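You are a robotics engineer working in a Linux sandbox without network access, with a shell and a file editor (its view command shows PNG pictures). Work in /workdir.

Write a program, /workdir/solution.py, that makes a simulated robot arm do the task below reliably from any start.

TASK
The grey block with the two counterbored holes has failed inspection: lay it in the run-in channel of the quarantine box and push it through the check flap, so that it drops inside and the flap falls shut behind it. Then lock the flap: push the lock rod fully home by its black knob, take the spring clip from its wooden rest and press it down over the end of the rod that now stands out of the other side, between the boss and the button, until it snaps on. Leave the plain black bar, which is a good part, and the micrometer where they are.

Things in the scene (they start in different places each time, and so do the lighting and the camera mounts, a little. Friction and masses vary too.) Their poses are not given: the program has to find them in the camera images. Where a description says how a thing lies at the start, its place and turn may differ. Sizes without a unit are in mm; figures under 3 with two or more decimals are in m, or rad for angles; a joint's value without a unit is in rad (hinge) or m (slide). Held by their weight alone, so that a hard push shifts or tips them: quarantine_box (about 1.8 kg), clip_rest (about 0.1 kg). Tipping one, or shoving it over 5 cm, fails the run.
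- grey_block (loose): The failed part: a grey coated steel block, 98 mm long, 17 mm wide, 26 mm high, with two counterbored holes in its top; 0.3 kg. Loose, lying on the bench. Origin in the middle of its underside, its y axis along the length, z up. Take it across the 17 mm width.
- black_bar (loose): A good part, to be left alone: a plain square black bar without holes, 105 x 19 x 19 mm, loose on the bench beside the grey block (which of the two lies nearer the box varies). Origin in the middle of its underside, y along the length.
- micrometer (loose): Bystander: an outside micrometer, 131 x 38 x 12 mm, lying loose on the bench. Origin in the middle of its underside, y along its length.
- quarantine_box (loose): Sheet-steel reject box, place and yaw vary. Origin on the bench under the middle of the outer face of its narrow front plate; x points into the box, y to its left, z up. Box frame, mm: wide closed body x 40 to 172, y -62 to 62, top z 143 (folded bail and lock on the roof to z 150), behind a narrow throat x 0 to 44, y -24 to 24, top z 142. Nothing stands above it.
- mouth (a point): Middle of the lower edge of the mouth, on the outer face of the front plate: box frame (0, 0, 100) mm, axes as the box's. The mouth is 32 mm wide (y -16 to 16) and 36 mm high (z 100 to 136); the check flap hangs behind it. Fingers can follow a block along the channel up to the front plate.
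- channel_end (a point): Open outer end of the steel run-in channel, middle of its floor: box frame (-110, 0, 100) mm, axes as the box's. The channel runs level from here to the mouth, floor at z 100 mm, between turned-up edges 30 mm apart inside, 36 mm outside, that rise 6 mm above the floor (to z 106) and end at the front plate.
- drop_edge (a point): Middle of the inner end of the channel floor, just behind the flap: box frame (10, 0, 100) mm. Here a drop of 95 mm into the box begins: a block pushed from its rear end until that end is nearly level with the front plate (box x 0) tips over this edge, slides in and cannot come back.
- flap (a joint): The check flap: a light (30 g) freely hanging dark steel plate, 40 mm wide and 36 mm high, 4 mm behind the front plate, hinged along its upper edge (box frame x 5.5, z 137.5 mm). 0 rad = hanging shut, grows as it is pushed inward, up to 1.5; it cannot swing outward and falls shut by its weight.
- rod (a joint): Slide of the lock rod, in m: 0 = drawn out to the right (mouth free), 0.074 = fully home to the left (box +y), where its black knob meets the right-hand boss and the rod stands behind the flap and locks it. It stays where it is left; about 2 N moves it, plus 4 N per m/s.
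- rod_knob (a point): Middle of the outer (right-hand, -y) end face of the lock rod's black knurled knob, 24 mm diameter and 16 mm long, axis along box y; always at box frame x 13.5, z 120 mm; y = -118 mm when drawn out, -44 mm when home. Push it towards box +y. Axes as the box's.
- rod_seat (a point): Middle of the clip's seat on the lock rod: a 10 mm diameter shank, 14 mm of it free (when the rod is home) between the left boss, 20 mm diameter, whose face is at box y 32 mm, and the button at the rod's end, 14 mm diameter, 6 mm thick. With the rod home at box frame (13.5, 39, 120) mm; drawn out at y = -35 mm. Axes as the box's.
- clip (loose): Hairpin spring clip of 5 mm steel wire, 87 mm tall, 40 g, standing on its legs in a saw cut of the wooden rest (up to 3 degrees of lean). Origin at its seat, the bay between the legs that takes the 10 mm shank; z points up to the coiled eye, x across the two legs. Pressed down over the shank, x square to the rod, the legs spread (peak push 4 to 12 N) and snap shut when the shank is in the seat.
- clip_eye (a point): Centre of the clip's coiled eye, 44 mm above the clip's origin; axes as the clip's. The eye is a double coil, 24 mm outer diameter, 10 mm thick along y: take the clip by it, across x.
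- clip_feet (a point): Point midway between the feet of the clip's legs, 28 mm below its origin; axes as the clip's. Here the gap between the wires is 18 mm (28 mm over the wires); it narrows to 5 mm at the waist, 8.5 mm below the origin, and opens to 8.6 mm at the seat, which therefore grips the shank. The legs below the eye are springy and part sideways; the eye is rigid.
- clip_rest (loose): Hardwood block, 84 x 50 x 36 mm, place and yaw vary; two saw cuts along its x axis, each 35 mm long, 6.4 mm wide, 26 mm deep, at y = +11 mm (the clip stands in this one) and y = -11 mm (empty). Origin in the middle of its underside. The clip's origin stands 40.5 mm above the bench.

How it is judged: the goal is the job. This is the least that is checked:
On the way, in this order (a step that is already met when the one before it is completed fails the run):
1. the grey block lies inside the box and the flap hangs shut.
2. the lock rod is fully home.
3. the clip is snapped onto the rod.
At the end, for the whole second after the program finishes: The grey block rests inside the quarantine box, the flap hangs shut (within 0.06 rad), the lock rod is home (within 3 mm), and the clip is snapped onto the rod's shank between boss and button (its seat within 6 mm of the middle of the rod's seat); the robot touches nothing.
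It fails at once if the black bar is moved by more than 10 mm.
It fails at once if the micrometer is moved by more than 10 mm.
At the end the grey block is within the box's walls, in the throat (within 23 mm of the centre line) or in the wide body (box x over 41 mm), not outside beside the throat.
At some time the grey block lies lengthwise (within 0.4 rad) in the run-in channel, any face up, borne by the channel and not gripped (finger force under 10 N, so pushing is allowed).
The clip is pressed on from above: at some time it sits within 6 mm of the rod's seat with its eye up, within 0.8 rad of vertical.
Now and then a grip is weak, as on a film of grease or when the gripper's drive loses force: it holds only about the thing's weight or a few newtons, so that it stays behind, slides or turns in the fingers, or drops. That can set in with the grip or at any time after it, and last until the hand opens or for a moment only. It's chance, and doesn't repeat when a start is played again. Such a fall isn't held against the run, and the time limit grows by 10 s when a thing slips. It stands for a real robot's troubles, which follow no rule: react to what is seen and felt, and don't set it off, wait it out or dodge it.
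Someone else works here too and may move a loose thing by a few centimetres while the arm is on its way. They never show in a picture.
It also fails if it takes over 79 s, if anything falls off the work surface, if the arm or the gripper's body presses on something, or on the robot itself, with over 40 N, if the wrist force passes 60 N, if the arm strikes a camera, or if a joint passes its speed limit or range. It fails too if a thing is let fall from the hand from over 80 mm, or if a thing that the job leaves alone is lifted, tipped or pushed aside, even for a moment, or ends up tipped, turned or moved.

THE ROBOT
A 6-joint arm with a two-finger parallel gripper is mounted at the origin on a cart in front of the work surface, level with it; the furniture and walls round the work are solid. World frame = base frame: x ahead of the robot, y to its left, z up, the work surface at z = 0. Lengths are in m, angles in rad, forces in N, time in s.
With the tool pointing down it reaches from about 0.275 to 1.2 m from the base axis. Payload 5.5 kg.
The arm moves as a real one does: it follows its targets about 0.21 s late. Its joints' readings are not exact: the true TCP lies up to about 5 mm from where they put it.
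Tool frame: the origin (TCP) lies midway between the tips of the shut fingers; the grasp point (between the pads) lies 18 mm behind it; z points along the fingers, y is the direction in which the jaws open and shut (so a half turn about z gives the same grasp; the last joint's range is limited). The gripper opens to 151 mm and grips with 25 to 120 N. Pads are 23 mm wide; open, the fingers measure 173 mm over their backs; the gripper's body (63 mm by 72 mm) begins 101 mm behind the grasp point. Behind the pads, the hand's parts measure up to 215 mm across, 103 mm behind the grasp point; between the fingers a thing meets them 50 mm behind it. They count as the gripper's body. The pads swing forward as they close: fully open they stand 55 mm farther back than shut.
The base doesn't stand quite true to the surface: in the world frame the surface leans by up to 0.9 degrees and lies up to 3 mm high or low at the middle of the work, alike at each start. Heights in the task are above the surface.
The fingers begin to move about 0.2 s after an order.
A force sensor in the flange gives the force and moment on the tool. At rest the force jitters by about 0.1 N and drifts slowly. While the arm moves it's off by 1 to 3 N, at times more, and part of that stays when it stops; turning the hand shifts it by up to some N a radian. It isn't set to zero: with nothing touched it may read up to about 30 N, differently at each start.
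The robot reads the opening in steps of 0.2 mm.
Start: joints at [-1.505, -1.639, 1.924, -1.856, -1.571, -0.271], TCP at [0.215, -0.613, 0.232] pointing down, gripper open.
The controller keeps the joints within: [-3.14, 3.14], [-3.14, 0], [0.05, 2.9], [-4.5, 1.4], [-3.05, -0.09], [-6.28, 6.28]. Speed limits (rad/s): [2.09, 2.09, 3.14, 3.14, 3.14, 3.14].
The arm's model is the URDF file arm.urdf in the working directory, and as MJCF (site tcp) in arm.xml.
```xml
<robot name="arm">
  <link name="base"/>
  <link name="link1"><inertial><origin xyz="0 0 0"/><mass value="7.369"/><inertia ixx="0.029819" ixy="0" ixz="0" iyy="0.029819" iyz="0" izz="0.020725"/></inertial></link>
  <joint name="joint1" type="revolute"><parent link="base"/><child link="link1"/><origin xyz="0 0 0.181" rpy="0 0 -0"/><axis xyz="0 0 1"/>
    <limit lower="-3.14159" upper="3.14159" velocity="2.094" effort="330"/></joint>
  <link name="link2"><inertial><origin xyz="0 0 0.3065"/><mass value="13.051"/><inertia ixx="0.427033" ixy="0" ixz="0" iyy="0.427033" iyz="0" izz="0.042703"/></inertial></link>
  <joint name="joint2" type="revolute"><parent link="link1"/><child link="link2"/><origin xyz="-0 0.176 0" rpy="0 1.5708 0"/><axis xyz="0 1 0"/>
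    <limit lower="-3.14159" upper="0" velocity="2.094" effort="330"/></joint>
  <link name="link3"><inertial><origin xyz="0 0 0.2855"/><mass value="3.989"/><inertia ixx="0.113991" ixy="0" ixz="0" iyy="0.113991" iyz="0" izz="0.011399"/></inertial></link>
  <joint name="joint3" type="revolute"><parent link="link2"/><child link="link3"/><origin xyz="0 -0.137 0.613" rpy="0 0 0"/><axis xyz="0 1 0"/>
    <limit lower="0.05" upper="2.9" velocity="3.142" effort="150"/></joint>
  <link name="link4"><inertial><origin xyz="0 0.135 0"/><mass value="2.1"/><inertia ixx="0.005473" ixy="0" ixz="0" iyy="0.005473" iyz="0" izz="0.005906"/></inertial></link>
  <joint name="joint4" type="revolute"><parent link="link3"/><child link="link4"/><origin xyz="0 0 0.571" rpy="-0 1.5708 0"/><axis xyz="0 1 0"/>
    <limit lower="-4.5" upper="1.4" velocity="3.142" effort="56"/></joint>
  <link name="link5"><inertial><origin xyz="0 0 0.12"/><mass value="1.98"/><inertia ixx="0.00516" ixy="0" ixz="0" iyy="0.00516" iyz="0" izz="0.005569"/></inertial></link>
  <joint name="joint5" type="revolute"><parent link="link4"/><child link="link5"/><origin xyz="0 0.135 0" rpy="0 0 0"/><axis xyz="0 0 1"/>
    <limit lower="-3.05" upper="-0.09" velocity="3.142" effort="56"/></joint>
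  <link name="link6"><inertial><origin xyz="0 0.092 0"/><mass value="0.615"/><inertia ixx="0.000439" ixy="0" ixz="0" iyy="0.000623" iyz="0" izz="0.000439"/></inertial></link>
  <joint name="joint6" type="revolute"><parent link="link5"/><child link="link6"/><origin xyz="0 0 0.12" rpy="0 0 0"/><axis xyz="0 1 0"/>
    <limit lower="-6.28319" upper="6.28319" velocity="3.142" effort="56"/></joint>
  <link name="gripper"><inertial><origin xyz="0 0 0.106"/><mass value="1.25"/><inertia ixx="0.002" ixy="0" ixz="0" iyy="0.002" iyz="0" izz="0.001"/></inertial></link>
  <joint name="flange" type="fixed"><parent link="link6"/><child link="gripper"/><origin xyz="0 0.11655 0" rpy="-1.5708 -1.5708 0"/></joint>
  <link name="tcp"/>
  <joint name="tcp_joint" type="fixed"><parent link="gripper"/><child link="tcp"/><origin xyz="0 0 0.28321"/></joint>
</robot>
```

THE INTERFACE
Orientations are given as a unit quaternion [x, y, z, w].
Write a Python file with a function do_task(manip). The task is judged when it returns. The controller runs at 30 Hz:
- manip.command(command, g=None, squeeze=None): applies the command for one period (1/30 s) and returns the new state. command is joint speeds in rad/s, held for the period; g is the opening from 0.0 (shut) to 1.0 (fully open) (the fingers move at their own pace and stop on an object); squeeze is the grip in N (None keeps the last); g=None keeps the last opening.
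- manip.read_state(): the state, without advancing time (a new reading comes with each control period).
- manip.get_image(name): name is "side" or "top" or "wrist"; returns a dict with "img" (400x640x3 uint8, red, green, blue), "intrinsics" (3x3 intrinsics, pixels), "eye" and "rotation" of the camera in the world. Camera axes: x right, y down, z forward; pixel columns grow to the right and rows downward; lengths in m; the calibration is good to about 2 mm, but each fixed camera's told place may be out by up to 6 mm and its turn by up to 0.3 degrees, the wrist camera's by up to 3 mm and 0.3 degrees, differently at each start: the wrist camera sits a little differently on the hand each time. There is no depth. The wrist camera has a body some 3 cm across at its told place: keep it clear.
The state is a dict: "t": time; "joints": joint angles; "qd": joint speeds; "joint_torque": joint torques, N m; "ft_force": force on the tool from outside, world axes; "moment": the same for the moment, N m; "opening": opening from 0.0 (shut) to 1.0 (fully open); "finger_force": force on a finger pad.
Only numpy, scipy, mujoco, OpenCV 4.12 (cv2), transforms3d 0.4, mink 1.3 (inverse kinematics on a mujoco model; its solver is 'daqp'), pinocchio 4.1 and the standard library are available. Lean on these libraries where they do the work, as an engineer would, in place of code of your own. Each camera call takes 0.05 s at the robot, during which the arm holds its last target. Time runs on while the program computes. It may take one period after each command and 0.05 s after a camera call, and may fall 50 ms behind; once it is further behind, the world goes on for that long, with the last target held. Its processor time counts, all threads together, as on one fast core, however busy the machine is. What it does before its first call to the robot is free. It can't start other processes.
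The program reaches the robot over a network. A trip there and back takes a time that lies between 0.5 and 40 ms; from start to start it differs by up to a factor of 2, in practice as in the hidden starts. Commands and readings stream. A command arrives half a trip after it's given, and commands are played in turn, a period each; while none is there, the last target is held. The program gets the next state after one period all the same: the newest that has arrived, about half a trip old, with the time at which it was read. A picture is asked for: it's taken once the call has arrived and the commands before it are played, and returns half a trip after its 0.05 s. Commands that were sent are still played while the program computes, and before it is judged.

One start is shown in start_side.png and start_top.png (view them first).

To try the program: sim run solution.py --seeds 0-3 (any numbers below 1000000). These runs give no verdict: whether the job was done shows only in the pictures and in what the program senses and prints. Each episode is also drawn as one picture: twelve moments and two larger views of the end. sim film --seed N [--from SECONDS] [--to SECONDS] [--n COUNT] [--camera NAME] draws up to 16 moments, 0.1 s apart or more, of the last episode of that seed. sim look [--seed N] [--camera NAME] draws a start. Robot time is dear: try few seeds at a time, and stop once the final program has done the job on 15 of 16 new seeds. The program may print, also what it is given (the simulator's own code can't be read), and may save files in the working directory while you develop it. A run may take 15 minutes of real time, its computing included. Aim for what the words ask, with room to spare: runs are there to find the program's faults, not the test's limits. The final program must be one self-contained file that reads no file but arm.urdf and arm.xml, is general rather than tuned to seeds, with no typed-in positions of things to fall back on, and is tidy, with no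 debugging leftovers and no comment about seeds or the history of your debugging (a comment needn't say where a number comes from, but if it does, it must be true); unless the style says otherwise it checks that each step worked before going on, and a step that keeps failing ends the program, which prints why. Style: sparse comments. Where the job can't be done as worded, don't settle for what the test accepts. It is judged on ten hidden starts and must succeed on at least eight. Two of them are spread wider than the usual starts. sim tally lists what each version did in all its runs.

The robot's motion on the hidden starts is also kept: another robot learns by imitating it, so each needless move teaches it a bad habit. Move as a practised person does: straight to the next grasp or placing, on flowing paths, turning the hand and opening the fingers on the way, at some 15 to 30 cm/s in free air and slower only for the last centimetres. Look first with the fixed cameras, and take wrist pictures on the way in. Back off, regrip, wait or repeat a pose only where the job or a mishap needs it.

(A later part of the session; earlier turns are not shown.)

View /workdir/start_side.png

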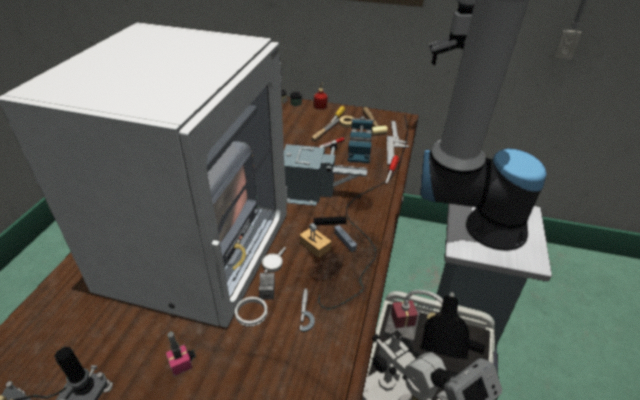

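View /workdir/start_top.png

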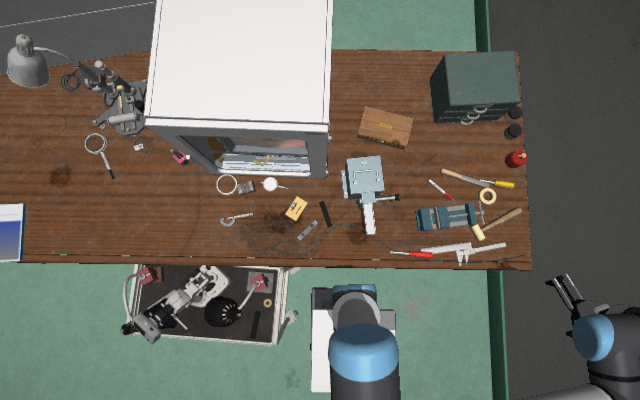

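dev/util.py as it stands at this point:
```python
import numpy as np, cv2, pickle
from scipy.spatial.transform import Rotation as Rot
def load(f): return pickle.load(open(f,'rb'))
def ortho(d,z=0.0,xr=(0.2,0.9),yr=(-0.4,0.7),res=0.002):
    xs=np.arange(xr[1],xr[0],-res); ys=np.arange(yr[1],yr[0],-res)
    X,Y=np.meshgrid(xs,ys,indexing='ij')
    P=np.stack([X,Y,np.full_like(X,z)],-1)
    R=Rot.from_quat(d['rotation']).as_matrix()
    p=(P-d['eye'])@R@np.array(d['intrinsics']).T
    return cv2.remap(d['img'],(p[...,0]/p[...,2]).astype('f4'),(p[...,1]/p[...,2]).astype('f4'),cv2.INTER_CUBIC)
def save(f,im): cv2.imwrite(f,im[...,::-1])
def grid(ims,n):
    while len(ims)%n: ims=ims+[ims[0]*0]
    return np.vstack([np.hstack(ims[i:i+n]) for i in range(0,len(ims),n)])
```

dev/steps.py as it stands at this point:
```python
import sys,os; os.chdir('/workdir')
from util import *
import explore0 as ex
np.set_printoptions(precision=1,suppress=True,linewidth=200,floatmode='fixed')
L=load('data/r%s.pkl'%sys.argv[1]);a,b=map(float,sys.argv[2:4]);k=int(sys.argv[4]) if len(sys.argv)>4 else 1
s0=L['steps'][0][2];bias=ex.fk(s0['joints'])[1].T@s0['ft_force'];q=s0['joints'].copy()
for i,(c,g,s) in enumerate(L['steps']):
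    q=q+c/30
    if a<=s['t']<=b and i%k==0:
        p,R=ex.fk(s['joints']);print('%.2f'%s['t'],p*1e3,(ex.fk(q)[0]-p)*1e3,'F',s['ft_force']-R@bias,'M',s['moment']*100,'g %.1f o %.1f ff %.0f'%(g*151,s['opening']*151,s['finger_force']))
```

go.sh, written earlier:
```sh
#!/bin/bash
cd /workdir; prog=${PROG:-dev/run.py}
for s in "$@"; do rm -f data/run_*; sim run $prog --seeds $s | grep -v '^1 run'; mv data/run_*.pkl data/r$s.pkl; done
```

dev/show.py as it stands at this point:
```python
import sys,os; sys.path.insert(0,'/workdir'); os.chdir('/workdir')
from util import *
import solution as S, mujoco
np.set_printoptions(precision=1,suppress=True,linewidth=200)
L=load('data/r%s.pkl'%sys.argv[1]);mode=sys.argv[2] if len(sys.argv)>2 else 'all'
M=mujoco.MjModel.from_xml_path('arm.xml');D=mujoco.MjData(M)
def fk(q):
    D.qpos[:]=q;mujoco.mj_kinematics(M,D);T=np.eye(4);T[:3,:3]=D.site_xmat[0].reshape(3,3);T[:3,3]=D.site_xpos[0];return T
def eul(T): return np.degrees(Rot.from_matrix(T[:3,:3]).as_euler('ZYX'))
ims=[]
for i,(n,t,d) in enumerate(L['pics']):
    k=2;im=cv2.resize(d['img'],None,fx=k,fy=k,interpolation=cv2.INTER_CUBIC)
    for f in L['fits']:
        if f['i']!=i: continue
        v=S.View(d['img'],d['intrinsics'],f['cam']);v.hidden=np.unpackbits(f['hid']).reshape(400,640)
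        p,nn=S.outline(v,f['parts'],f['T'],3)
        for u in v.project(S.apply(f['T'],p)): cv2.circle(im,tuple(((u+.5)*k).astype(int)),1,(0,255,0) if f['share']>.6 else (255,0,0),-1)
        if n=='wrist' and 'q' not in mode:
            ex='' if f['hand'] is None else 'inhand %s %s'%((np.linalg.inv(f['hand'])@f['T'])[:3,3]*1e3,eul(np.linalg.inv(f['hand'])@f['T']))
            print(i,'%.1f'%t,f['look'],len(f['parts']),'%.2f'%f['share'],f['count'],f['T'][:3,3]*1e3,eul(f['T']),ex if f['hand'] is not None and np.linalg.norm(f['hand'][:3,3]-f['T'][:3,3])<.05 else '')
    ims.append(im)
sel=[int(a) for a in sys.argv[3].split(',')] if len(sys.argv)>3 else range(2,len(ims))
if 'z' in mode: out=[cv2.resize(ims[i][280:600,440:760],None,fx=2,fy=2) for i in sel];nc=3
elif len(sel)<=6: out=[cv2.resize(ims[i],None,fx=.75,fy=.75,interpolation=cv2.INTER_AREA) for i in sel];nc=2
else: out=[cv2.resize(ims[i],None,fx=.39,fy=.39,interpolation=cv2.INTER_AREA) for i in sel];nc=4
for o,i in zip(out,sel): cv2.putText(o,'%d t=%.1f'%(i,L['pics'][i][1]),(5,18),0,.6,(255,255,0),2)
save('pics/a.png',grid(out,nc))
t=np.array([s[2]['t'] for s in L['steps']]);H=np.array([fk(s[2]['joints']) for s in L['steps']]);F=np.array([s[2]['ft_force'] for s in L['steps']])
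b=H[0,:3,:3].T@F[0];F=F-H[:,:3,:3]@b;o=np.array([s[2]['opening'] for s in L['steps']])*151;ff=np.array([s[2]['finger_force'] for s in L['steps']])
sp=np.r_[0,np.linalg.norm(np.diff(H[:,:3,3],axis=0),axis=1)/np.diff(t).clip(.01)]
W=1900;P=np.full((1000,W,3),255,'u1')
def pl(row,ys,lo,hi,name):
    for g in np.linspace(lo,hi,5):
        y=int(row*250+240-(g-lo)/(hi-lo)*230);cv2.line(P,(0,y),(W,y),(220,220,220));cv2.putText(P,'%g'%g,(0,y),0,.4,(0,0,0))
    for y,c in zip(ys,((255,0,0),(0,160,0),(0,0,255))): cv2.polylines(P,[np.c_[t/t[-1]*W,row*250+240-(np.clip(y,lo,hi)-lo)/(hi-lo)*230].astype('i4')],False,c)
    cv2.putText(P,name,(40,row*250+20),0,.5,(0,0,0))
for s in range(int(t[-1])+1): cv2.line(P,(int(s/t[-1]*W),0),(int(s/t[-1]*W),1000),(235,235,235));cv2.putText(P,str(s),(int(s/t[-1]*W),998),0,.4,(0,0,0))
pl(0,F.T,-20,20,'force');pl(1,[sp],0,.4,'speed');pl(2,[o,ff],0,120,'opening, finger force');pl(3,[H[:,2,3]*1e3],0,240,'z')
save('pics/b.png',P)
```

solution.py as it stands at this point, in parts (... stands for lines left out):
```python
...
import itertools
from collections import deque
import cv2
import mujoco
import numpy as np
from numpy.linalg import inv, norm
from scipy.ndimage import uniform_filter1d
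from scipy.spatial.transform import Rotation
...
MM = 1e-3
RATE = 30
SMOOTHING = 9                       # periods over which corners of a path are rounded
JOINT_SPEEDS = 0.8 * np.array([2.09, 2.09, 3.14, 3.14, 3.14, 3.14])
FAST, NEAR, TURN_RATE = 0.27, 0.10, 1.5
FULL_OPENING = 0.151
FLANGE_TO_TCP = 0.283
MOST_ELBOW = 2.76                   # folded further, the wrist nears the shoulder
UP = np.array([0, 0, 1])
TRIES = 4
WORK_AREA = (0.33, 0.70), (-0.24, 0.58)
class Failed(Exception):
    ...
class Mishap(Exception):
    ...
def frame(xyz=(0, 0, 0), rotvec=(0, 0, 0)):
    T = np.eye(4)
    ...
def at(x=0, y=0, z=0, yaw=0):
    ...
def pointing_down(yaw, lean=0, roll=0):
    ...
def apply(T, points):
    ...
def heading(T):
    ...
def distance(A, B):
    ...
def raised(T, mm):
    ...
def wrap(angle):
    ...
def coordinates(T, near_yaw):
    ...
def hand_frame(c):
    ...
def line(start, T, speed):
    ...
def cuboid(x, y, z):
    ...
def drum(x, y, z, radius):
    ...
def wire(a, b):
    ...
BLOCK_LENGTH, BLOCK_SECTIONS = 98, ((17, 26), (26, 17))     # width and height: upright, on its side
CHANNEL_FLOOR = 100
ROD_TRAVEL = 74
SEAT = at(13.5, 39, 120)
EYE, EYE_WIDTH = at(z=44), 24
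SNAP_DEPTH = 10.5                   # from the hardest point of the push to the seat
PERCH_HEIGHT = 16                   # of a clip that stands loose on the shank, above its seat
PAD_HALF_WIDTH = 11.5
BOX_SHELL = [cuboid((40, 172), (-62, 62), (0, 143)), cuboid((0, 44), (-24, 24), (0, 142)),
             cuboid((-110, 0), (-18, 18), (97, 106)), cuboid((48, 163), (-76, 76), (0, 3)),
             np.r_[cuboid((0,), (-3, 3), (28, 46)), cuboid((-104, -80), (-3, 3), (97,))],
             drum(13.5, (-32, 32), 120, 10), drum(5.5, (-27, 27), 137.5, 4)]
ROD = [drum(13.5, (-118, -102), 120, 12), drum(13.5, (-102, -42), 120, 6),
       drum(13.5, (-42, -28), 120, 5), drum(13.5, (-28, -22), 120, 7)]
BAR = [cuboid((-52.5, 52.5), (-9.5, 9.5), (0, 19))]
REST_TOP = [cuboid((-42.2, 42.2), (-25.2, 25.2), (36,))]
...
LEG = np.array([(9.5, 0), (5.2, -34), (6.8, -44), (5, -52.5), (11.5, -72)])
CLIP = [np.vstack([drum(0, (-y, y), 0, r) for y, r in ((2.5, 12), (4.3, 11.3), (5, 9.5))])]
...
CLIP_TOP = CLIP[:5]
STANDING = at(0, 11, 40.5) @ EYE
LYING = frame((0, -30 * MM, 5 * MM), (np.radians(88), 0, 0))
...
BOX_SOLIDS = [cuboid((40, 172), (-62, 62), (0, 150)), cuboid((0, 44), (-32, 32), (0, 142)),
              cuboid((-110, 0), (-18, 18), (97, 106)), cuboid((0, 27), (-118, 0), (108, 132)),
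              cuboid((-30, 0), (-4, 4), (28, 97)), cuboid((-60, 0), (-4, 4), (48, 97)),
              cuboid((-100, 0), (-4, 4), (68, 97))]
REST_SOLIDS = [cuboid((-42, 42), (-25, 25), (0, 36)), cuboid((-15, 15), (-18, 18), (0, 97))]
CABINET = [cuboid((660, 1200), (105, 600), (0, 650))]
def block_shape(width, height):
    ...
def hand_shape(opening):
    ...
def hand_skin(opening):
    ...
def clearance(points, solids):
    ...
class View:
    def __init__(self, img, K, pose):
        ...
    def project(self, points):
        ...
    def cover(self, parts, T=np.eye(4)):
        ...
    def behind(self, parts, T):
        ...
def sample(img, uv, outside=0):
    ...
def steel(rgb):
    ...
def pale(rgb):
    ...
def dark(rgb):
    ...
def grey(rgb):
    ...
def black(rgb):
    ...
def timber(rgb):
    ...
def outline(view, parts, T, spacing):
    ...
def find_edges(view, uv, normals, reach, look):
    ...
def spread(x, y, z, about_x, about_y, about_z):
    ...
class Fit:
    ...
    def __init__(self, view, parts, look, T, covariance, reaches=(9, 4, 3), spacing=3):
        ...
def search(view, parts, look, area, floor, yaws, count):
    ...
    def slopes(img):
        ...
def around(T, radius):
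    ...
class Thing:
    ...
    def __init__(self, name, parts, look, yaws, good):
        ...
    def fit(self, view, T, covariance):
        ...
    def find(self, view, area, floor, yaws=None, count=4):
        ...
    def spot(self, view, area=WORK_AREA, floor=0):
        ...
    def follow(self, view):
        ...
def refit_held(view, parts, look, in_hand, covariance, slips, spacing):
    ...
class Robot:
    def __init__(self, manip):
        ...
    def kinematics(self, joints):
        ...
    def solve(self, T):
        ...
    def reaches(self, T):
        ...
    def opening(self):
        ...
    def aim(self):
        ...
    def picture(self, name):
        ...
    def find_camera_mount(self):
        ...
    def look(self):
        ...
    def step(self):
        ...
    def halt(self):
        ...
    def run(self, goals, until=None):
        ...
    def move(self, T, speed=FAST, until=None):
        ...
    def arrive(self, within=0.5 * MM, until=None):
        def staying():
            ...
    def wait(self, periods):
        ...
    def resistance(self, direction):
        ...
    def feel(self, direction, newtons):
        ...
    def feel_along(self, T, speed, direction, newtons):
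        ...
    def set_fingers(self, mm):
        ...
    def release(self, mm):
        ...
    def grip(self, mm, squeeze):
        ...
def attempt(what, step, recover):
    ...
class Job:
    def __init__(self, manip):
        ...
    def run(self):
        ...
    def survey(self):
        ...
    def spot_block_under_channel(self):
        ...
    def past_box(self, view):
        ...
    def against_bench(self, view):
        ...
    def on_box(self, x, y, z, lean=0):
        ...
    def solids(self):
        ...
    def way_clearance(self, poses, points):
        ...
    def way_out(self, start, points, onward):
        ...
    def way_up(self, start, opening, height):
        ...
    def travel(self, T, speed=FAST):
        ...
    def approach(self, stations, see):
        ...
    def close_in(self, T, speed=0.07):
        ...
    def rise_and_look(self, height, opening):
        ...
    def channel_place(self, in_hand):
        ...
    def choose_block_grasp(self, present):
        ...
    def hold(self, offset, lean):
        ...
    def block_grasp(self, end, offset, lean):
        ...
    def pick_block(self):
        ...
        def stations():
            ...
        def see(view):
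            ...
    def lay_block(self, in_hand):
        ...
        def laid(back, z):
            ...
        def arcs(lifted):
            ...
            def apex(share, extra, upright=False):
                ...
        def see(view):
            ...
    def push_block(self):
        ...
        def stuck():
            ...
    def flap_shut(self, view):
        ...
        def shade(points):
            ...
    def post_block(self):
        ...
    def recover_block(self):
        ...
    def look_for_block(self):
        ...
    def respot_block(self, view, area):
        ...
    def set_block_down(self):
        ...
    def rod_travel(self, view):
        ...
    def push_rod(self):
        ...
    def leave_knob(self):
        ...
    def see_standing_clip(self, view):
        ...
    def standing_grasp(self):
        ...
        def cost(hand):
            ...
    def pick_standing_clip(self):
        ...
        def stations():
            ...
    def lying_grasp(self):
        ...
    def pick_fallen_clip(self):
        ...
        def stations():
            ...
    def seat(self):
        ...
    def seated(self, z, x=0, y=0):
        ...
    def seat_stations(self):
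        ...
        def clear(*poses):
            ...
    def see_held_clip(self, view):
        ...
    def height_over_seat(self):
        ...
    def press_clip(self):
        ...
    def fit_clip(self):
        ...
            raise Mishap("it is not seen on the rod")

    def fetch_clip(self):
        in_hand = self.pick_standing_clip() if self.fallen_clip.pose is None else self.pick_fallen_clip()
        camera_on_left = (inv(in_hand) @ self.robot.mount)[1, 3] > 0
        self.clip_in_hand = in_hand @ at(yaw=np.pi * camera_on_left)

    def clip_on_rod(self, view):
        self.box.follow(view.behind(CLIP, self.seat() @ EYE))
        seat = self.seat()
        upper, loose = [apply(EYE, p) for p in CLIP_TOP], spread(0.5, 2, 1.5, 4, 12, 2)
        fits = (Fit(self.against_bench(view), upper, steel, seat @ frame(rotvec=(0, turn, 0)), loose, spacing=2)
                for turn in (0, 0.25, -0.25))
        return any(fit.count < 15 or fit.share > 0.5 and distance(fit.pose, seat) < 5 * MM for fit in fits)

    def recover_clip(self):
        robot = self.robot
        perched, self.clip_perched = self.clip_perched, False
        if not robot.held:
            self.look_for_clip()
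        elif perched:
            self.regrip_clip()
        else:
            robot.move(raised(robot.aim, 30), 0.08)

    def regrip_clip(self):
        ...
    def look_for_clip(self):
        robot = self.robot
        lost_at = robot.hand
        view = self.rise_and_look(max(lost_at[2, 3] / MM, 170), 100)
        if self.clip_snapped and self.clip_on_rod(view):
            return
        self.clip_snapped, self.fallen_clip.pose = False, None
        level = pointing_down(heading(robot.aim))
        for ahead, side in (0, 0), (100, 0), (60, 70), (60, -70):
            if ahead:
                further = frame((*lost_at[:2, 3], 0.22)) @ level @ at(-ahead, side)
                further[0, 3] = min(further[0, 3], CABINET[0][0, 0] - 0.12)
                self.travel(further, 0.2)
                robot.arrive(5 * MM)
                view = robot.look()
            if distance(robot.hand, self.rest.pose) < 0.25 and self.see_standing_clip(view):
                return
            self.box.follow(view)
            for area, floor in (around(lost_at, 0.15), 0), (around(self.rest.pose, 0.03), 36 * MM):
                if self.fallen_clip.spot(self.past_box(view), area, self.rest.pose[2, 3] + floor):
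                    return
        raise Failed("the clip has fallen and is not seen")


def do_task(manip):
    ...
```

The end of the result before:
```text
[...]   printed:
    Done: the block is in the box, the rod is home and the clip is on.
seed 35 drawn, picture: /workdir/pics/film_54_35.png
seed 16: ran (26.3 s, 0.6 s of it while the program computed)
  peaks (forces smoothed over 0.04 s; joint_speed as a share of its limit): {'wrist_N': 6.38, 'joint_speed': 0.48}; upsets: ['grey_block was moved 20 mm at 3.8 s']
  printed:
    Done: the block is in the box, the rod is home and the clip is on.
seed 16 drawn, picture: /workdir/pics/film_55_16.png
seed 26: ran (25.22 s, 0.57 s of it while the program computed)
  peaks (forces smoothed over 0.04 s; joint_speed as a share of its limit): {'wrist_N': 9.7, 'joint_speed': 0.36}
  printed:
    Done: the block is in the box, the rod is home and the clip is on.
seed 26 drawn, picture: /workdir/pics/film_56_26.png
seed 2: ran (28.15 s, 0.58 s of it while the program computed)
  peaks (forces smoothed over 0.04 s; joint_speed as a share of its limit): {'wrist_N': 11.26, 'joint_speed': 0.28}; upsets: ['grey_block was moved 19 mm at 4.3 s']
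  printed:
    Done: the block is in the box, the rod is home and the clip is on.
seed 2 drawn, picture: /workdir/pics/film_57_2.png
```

```bash
cd /workdir/dev; cat > ends.py <<'E'
import sys,os; sys.path.insert(0,'/workdir'); os.chdir('/workdir')
from util import *
import solution as S
o=[]
for sd in sys.argv[1:]:
    L=load('data/r%s.pkl'%sd);w=[p for p in L['pics'] if p[0]=='wrist']
    fl=[f for f in L['fits'] if f['hand'] is not None and len(f['parts'])==11 and (np.linalg.inv(f['T'])@f['hand'])[1,3]<-.1 and (np.linalg.inv(f['T'])@f['hand'])[2,3]<.13]
    a=L['pics'][fl[-1]['i']][2]['img'][160:320,410:610] if fl else np.zeros((160,200,3),'u1')
    rod=[(np.linalg.inv(f['T0'])@f['T'])[1,3]*1e3 for f in L['fits'] if len(f['parts'])==2 and f['look']=='steel']
    f=L['fits'][-1];d=np.linalg.inv(f['T0'])@f['T'];print(sd,'rod',np.round(rod,1),'clip',(d[:3,3]*1e3).round(1),np.degrees(Rot.from_matrix(d[:3,:3]).as_rotvec()).round(1),'%.2f %d'%(f['share'],f['count']))
    im=cv2.resize(np.hstack([a,w[-1][2]['img'][70:230,210:410]]),None,fx=1.6,fy=1.6,interpolation=cv2.INTER_CUBIC);cv2.putText(im,sd,(3,18),0,.6,(255,255,0),2);o.append(im)
save('pics/c.png',grid(o,3))
E
python3 ends.py 8 21 35 16 26 2 1 11 3; python3 show.py 35 q >/dev/null
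```

View /workdir/pics/c.png

View /workdir/pics/b.png

```text
8 rod [-0.1] clip [-0.  -0.7  0.3] [-0.9 -0.8  0.3] 0.84 63
21 rod [-0.3] clip [-0.  0.  0.] [-0. -0.  0.] 0.00 0
35 rod [-0.2] clip [-0.2 -0.3  0.2] [-2.1  0.1  0. ] 0.83 60
16 rod [-0.1] clip [-0.1 -0.4  0.3] [-1.4 -0.2  0.1] 0.82 62
26 rod [-0.2] clip [-0.1 -0.3 -0. ] [-0.4  0.2 -0.3] 0.83 32
2 rod [-0.2] clip [-0.1 -0.8  0.1] [-1.6 -0.3  0. ] 0.80 61
1 rod [-0.1] clip [-0.  -0.2  0.3] [-1.2 -0.2 -0. ] 0.75 59
11 rod [-0.2] clip [-0.2 -1.   0.1] [-1.5  1.4 -0.2] 0.80 57
3 rod [-0.] clip [-0.  -0.6  0.2] [-2.4 -0.4  0.1] 0.79 63
```

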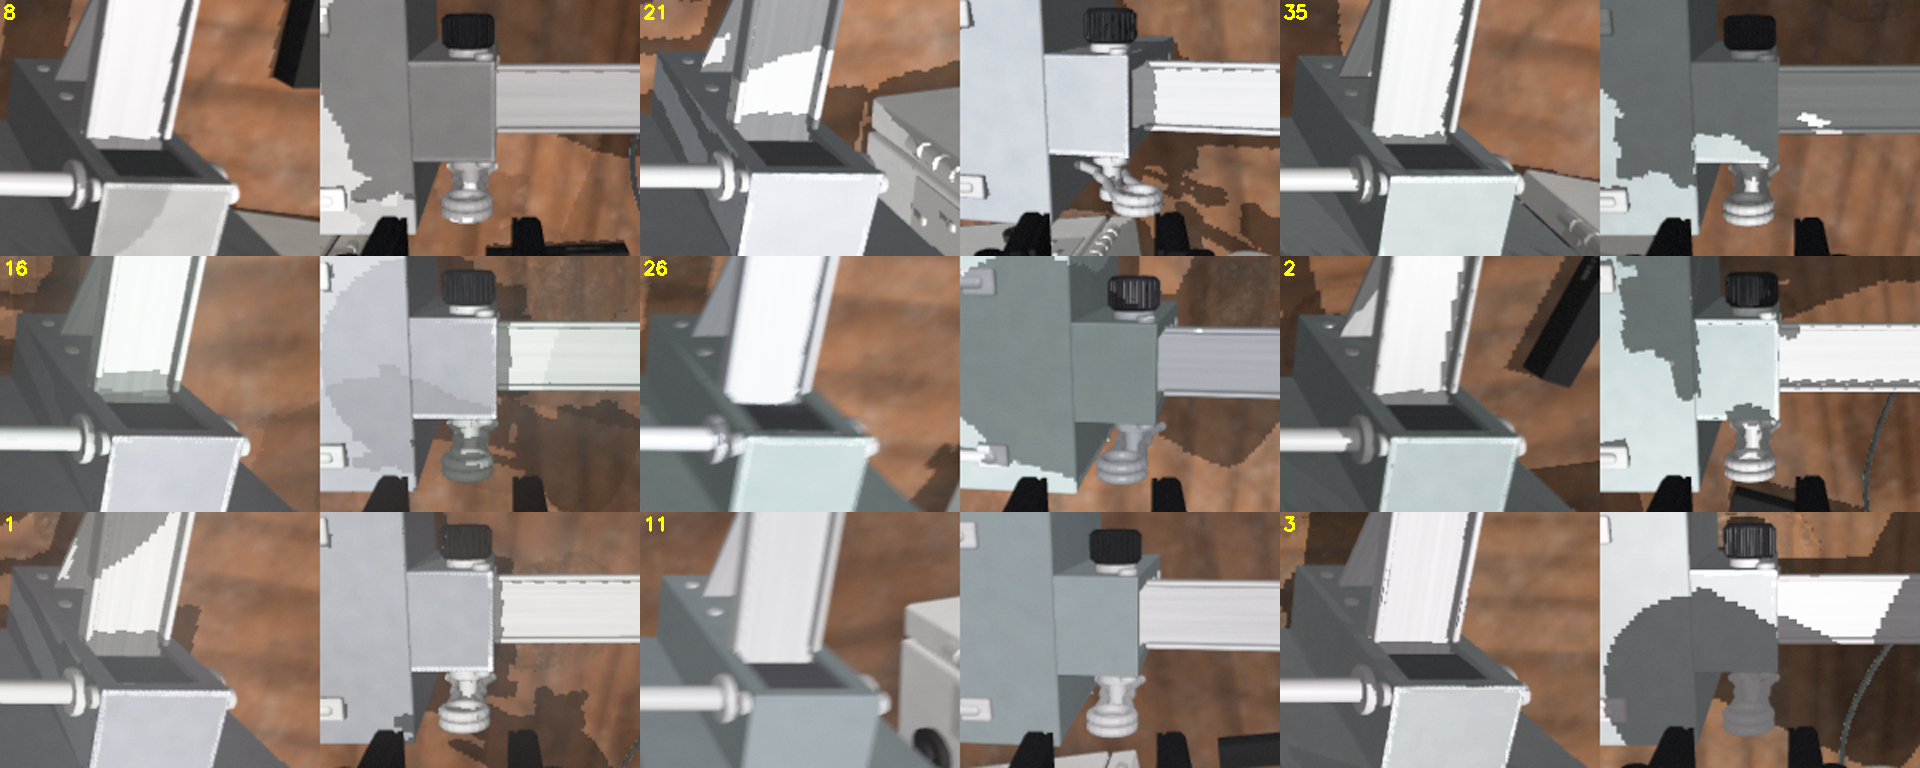

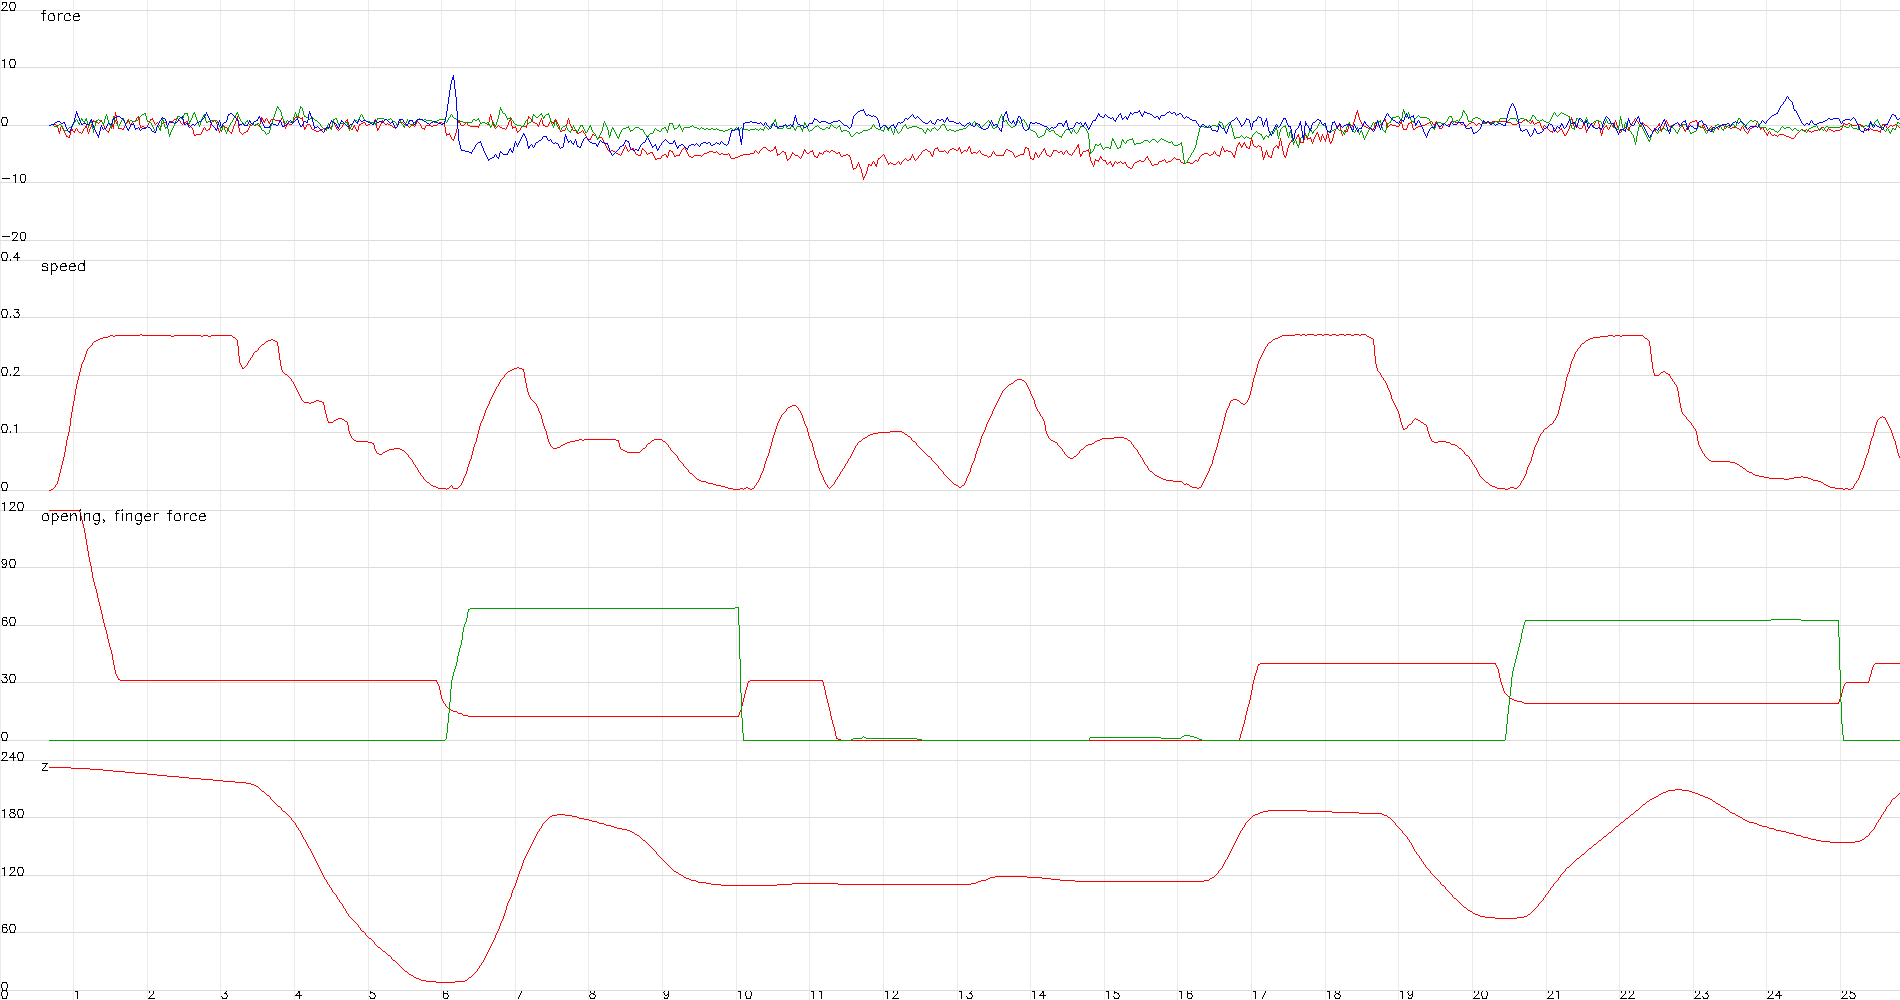

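```bash
cd /workdir; sim film --seed 21 --from 21.6 --to 25.0 --n 12 --camera wrist; cd dev; python3 steps.py 21 21.5 23.8 3; python3 show.py 21 | tail -12
```

View /workdir/pics/part_21_0.png

```text
picture: /workdir/pics/part_1_21.png
21.51 [631.3  61.4 175.1] [ 1.1 -0.2 -4.9] F [-0.9 -1.4  0.1] M [ 8.2 56.6 11.6] g 0.0 o 19.1 ff 62
21.61 [631.9  61.3 172.6] [ 1.0 -0.2 -4.3] F [-1.0 -1.3  0.7] M [ 8.7 58.7 10.4] g 0.0 o 19.1 ff 62
21.71 [632.3  61.2 170.4] [ 0.9 -0.1 -4.1] F [-0.8 -1.5  1.2] M [ 9.5 46.0  9.6] g 0.0 o 19.1 ff 63
21.81 [632.8  61.1 168.4] [ 0.8 -0.1 -4.0] F [-1.5 -1.3  1.5] M [ 7.5 51.0 12.0] g 0.0 o 19.1 ff 63
21.91 [633.3  61.0 166.5] [ 0.7 -0.1 -4.1] F [-0.9 -1.1  3.2] M [11.0 62.7  8.8] g 0.0 o 19.1 ff 63
22.01 [633.7  61.0 164.7] [ 0.6 -0.1 -4.2] F [-1.4 -0.7  3.8] M [10.0 80.9  9.7] g 0.0 o 19.1 ff 63
22.11 [634.2  60.9 162.8] [ 0.6 -0.1 -4.2] F [-1.4 -1.7  4.5] M [13.6 84.4  8.2] g 0.0 o 19.1 ff 63
22.21 [634.4  60.9 160.7] [ 0.7 -0.1 -4.1] F [-0.7 -1.5  0.2] M [ 6.0 57.1  9.5] g 0.0 o 19.1 ff 63
22.31 [634.7  60.8 158.6] [ 0.8 -0.1 -3.8] F [-0.2 -1.6 -1.4] M [ 2.9 35.6 10.2] g 0.0 o 19.1 ff 62
22.41 [635.1  60.7 156.7] [ 0.6 -0.1 -3.1] F [-0.3 -1.8 -0.5] M [ 3.4 36.3  9.0] g 0.0 o 19.1 ff 62
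22.51 [635.4  60.7 155.1] [ 0.4 -0.1 -2.0] F [ 0.4 -2.2 -0.1] M [ 3.8 36.8  8.4] g 0.0 o 19.1 ff 62
22.61 [635.7  60.6 154.1] [ 0.2 -0.0 -1.0] F [-0.2 -1.3  1.0] M [ 3.6 37.9 11.4] g 0.0 o 19.1 ff 63
22.71 [635.8  60.6 153.6] [ 0.0 -0.0 -0.5] F [-0.0 -1.4  1.1] M [ 6.2 41.7 10.9] g 30.0 o 19.1 ff 63
22.81 [635.9  60.6 153.3] [-0.0  0.0 -0.2] F [-0.4 -1.3  1.5] M [ 7.1 42.1 10.9] g 30.0 o 19.1 ff 63
22.91 [635.8  60.6 153.2] [-0.1  0.0  0.4] F [-0.7 -1.2  1.2] M [ 7.7 54.0 10.4] g 30.0 o 29.9 ff 0
23.01 [635.7  60.6 153.4] [-0.8  0.1  4.6] F [-0.8 -1.4  0.6] M [ 7.9 55.8 10.9] g 30.0 o 30.1 ff 0
23.11 [635.2  60.7 155.3] [-2.3  0.4 12.1] F [-0.3 -1.7  0.9] M [ 7.9 57.6  8.9] g 40.0 o 30.1 ff 0
23.21 [634.1  60.9 160.7] [-4.0  0.7 21.4] F [-0.4 -1.8 -0.5] M [ 9.9 57.1  7.8] g 40.0 o 30.1 ff 0
23.31 [632.2  61.2 170.5] [-5.1  0.9 26.1] F [-0.3 -1.3  0.3] M [ 5.9 58.4  7.8] g 40.0 o 39.8 ff 0
23.41 [630.0  61.6 183.0] [-4.8  0.8 23.0] F [ 0.3 -1.1  0.3] M [ 6.6 56.7  8.4] g 40.0 o 40.0 ff 0
23.51 [627.9  62.0 194.5] [-3.4  0.6 15.2] F [-0.6 -0.9  2.0] M [ 7.0 55.8  9.4] g 40.0 o 40.0 ff 0
23.61 [626.4  62.2 202.6] [-1.8  0.3  7.1] F [-0.7 -1.1  1.0] M [ 7.1 56.3  8.5] g 40.0 o 40.0 ff 0
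13 17.1 timber 1 0.95 92 [483.  366.2   0.9] [-29.4   0.    0. ] 
13 17.1 steel 5 0.88 78 [490.  374.7  85.4] [-29.2   0.3  -1.5] 
14 19.9 steel 11 0.95 146 [622.6  23.2  -0.9] [-9.8 -0.3  0.2] 
14 19.9 steel 9 0.95 95 [555.2 167.6 195.2] [-15.5  -4.4   1.4] inhand [  0.3  -0.  -11.2] [ -90.1   -0.  -180. ]
15 20.1 steel 11 0.94 218 [622.4  23.1  -0.4] [-9.9 -0.2  0.2] 
15 20.1 steel 9 0.95 95 [565.5 134.1 205. ] [-13.3  -5.1   1.6] inhand [  0.5   0.  -11.5] [ -90.1   -0.1 -179.9]
16 20.4 steel 11 0.93 346 [622.5  22.9  -0.8] [-9.9 -0.1  0.1] 
16 20.4 steel 9 0.94 58 [592.6  96.8 215.8] [-10.2  -9.8   0.7] inhand [  0.6   0.1 -11.6] [ -90.1   -0.  -179.9]
17 20.7 steel 11 0.94 345 [622.5  23.   -0.9] [-9.9 -0.   0.1] 
17 20.7 steel 9 0.73 11 [611.6  77.7 215.3] [ -9.9 -11.5   0.3] inhand [  0.5   0.1 -11.6] [ -90.1    0.  -179.9]
18 23.6 steel 11 0.93 310 [622.5  23.   -1. ] [-9.9  0.   0. ] 
18 23.6 steel 5 0.00 0 [642.6  58.9 119. ] [ -9.9 -11.4   0. ]
```

```text
The path /workdir/pics/part_21_0.png does not exist. Please provide a valid path.
```

View /workdir/pics/part_1_21.png

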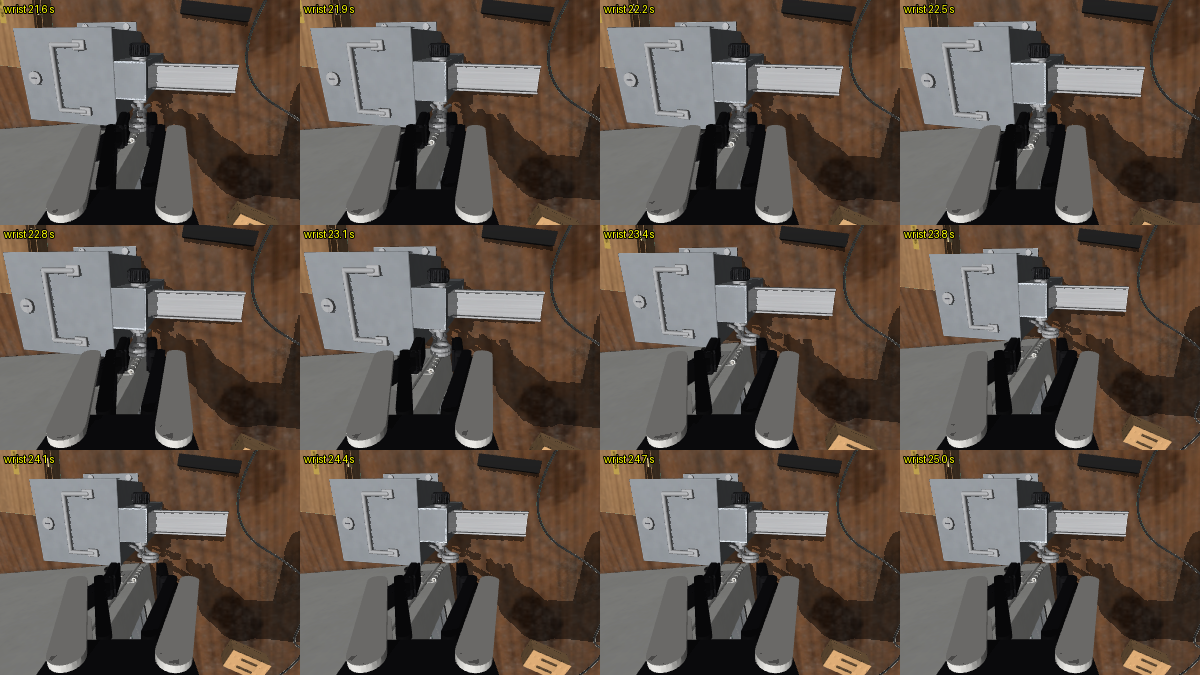

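```bash
cd /workdir; python3 - <<'E'
s=open('solution.py').read()
def rep(a,b,n=1):
    global s
    assert s.count(a)==n,(s.count(a),a); s=s.replace(a,b)
a=s.index("    def clip_on_rod(");b=s.index("    def recover_clip(")
s=s[:a]+'''    def clip_on_rod(self, view):
        """Whether the clip is seen on its seat, about which it may have swung."""
        self.box.follow(view.behind(CLIP, self.seat() @ EYE))
        view, seat = self.past_box(view), self.box.pose @ SEAT
        upper, loose = [apply(EYE, p) for p in CLIP_TOP], spread(0.5, 2, 1.5, 4, 10, 2)
        fits = (Fit(view, upper, steel, seat @ frame(rotvec=(0, turn, 0)), loose, spacing=2)
                for turn in (0, -0.2, -0.4, -0.6, 0.2, 0.4))
        return any(fit.share > 0.5 and distance(fit.pose, seat) < 5 * MM for fit in fits)

'''+s[b:]
rep("self.rise_and_look(max(lost_at[2, 3] / MM, 170), 100)","self.rise_and_look(max(lost_at[2, 3] / MM + 50 * self.clip_snapped, 170), 70)")
open('solution.py','w').write(s)
E
cat > dev/slip.py <<'E'
import sys,numpy as np,importlib.util
spec=importlib.util.spec_from_file_location('devrun','/workdir/dev/run.py');R=importlib.util.module_from_spec(spec);spec.loader.exec_module(R)
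MODE=open('/workdir/dev/mode').read().split()
def hook(S,rec):
    J={};init=S.Job.__init__
    def i2(self,m): J['j']=self;init(self,m)
    S.Job.__init__=i2
    cmd=rec.command;st=dict(left=0,done=False,g=None)
    what,when,val=MODE[0],MODE[1],float(MODE[2]);w=17 if what=='block' else 24
    def command(c,g=None,squeeze=None):
        r=J['j'].robot;j=J['j'];z=r.hand[2,3]*1e3
        mine=r.held and abs(r.held*1e3-w)<1
        if mine and not st['done']:
            if when=='stay' or when=='z' and z>val or when=='near' and np.linalg.norm((np.linalg.inv(j.box.pose)@r.hand)[:2,3]-(-.06,0))<val*1e-3 and z>100 \
               or when=='press' and j.clip_in_hand is not None and S.distance(r.hand,j.seated(0))<.045:
                st.update(done=True,left=24 if when=='stay' else 10**6 if when=='press' else 8);print('harness slip at',round(rec.t,1))
        if st['left']>0:
            st['left']-=1
            if when=='press':
                if g*151>w: st['left']=0
                else: g=val/151
            else: g=max(g,(w+4)/151)
        return cmd(c,g=g,squeeze=squeeze)
    rec.command=command
def do_task(m): R.do_task(m,hook)
E
t(){ echo "== $1"; echo "$1" > dev/mode; PROG=dev/slip.py dev/go.sh $2 | grep -v drawn; }; t "block stay 0" 4; t "block z 75" 5;  t "block near 16" 6; t "clip press 23.6" 7; t "clip z 105" 9
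```

```text
== block stay 0
seed 4: ran (34.72 s, 0.65 s of it while the program computed)
  peaks (forces smoothed over 0.04 s; joint_speed as a share of its limit): {'wrist_N': 10.6, 'joint_speed': 0.31}
  printed:
    harness slip at 6.4
    Posting the grey block: it has turned in the fingers
    Posting the grey block: it slipped out of the fingers
    Posting the grey block: it slipped out of the fingers
    Done: the block is in the box, the rod is home and the clip is on.
== block z 75
seed 5: ran (30.49 s, 0.61 s of it while the program computed)
  peaks (forces smoothed over 0.04 s; joint_speed as a share of its limit): {'wrist_N': 11.11, 'joint_speed': 0.4}
  printed:
    harness slip at 7.1
    Posting the grey block: it slipped out of the fingers
    Done: the block is in the box, the rod is home and the clip is on.
== block near 16
seed 6: ran (26.23 s, 0.56 s of it while the program computed)
  peaks (forces smoothed over 0.04 s; joint_speed as a share of its limit): {'wrist_N': 11.86, 'joint_speed': 0.47}
  printed:
    harness slip at 8.2
    Done: the block is in the box, the rod is home and the clip is on.
== clip press 23.6
seed 7: ran (29.74 s, 0.67 s of it while the program computed)
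  peaks (forces smoothed over 0.04 s; joint_speed as a share of its limit): {'wrist_N': 11.75, 'joint_speed': 0.41}
  printed:
    Posting the grey block: it slipped out of the fingers
    harness slip at 25.7
    Done: the block is in the box, the rod is home and the clip is on.
== clip z 105
seed 9: ran (38.59 s, 1.3 s of it while the program computed)
  peaks (forces smoothed over 0.04 s; joint_speed as a share of its limit): {'wrist_N': 12.94, 'joint_speed': 0.6}; upsets: ['grey_block was moved 22 mm at 4.2 s']
  printed:
    harness slip at 21.1
    Fitting the clip: it slipped out of the fingers
    Fitting the clip: it is not seen on the rod
    Stopped: the clip has fallen and is not seen.
```

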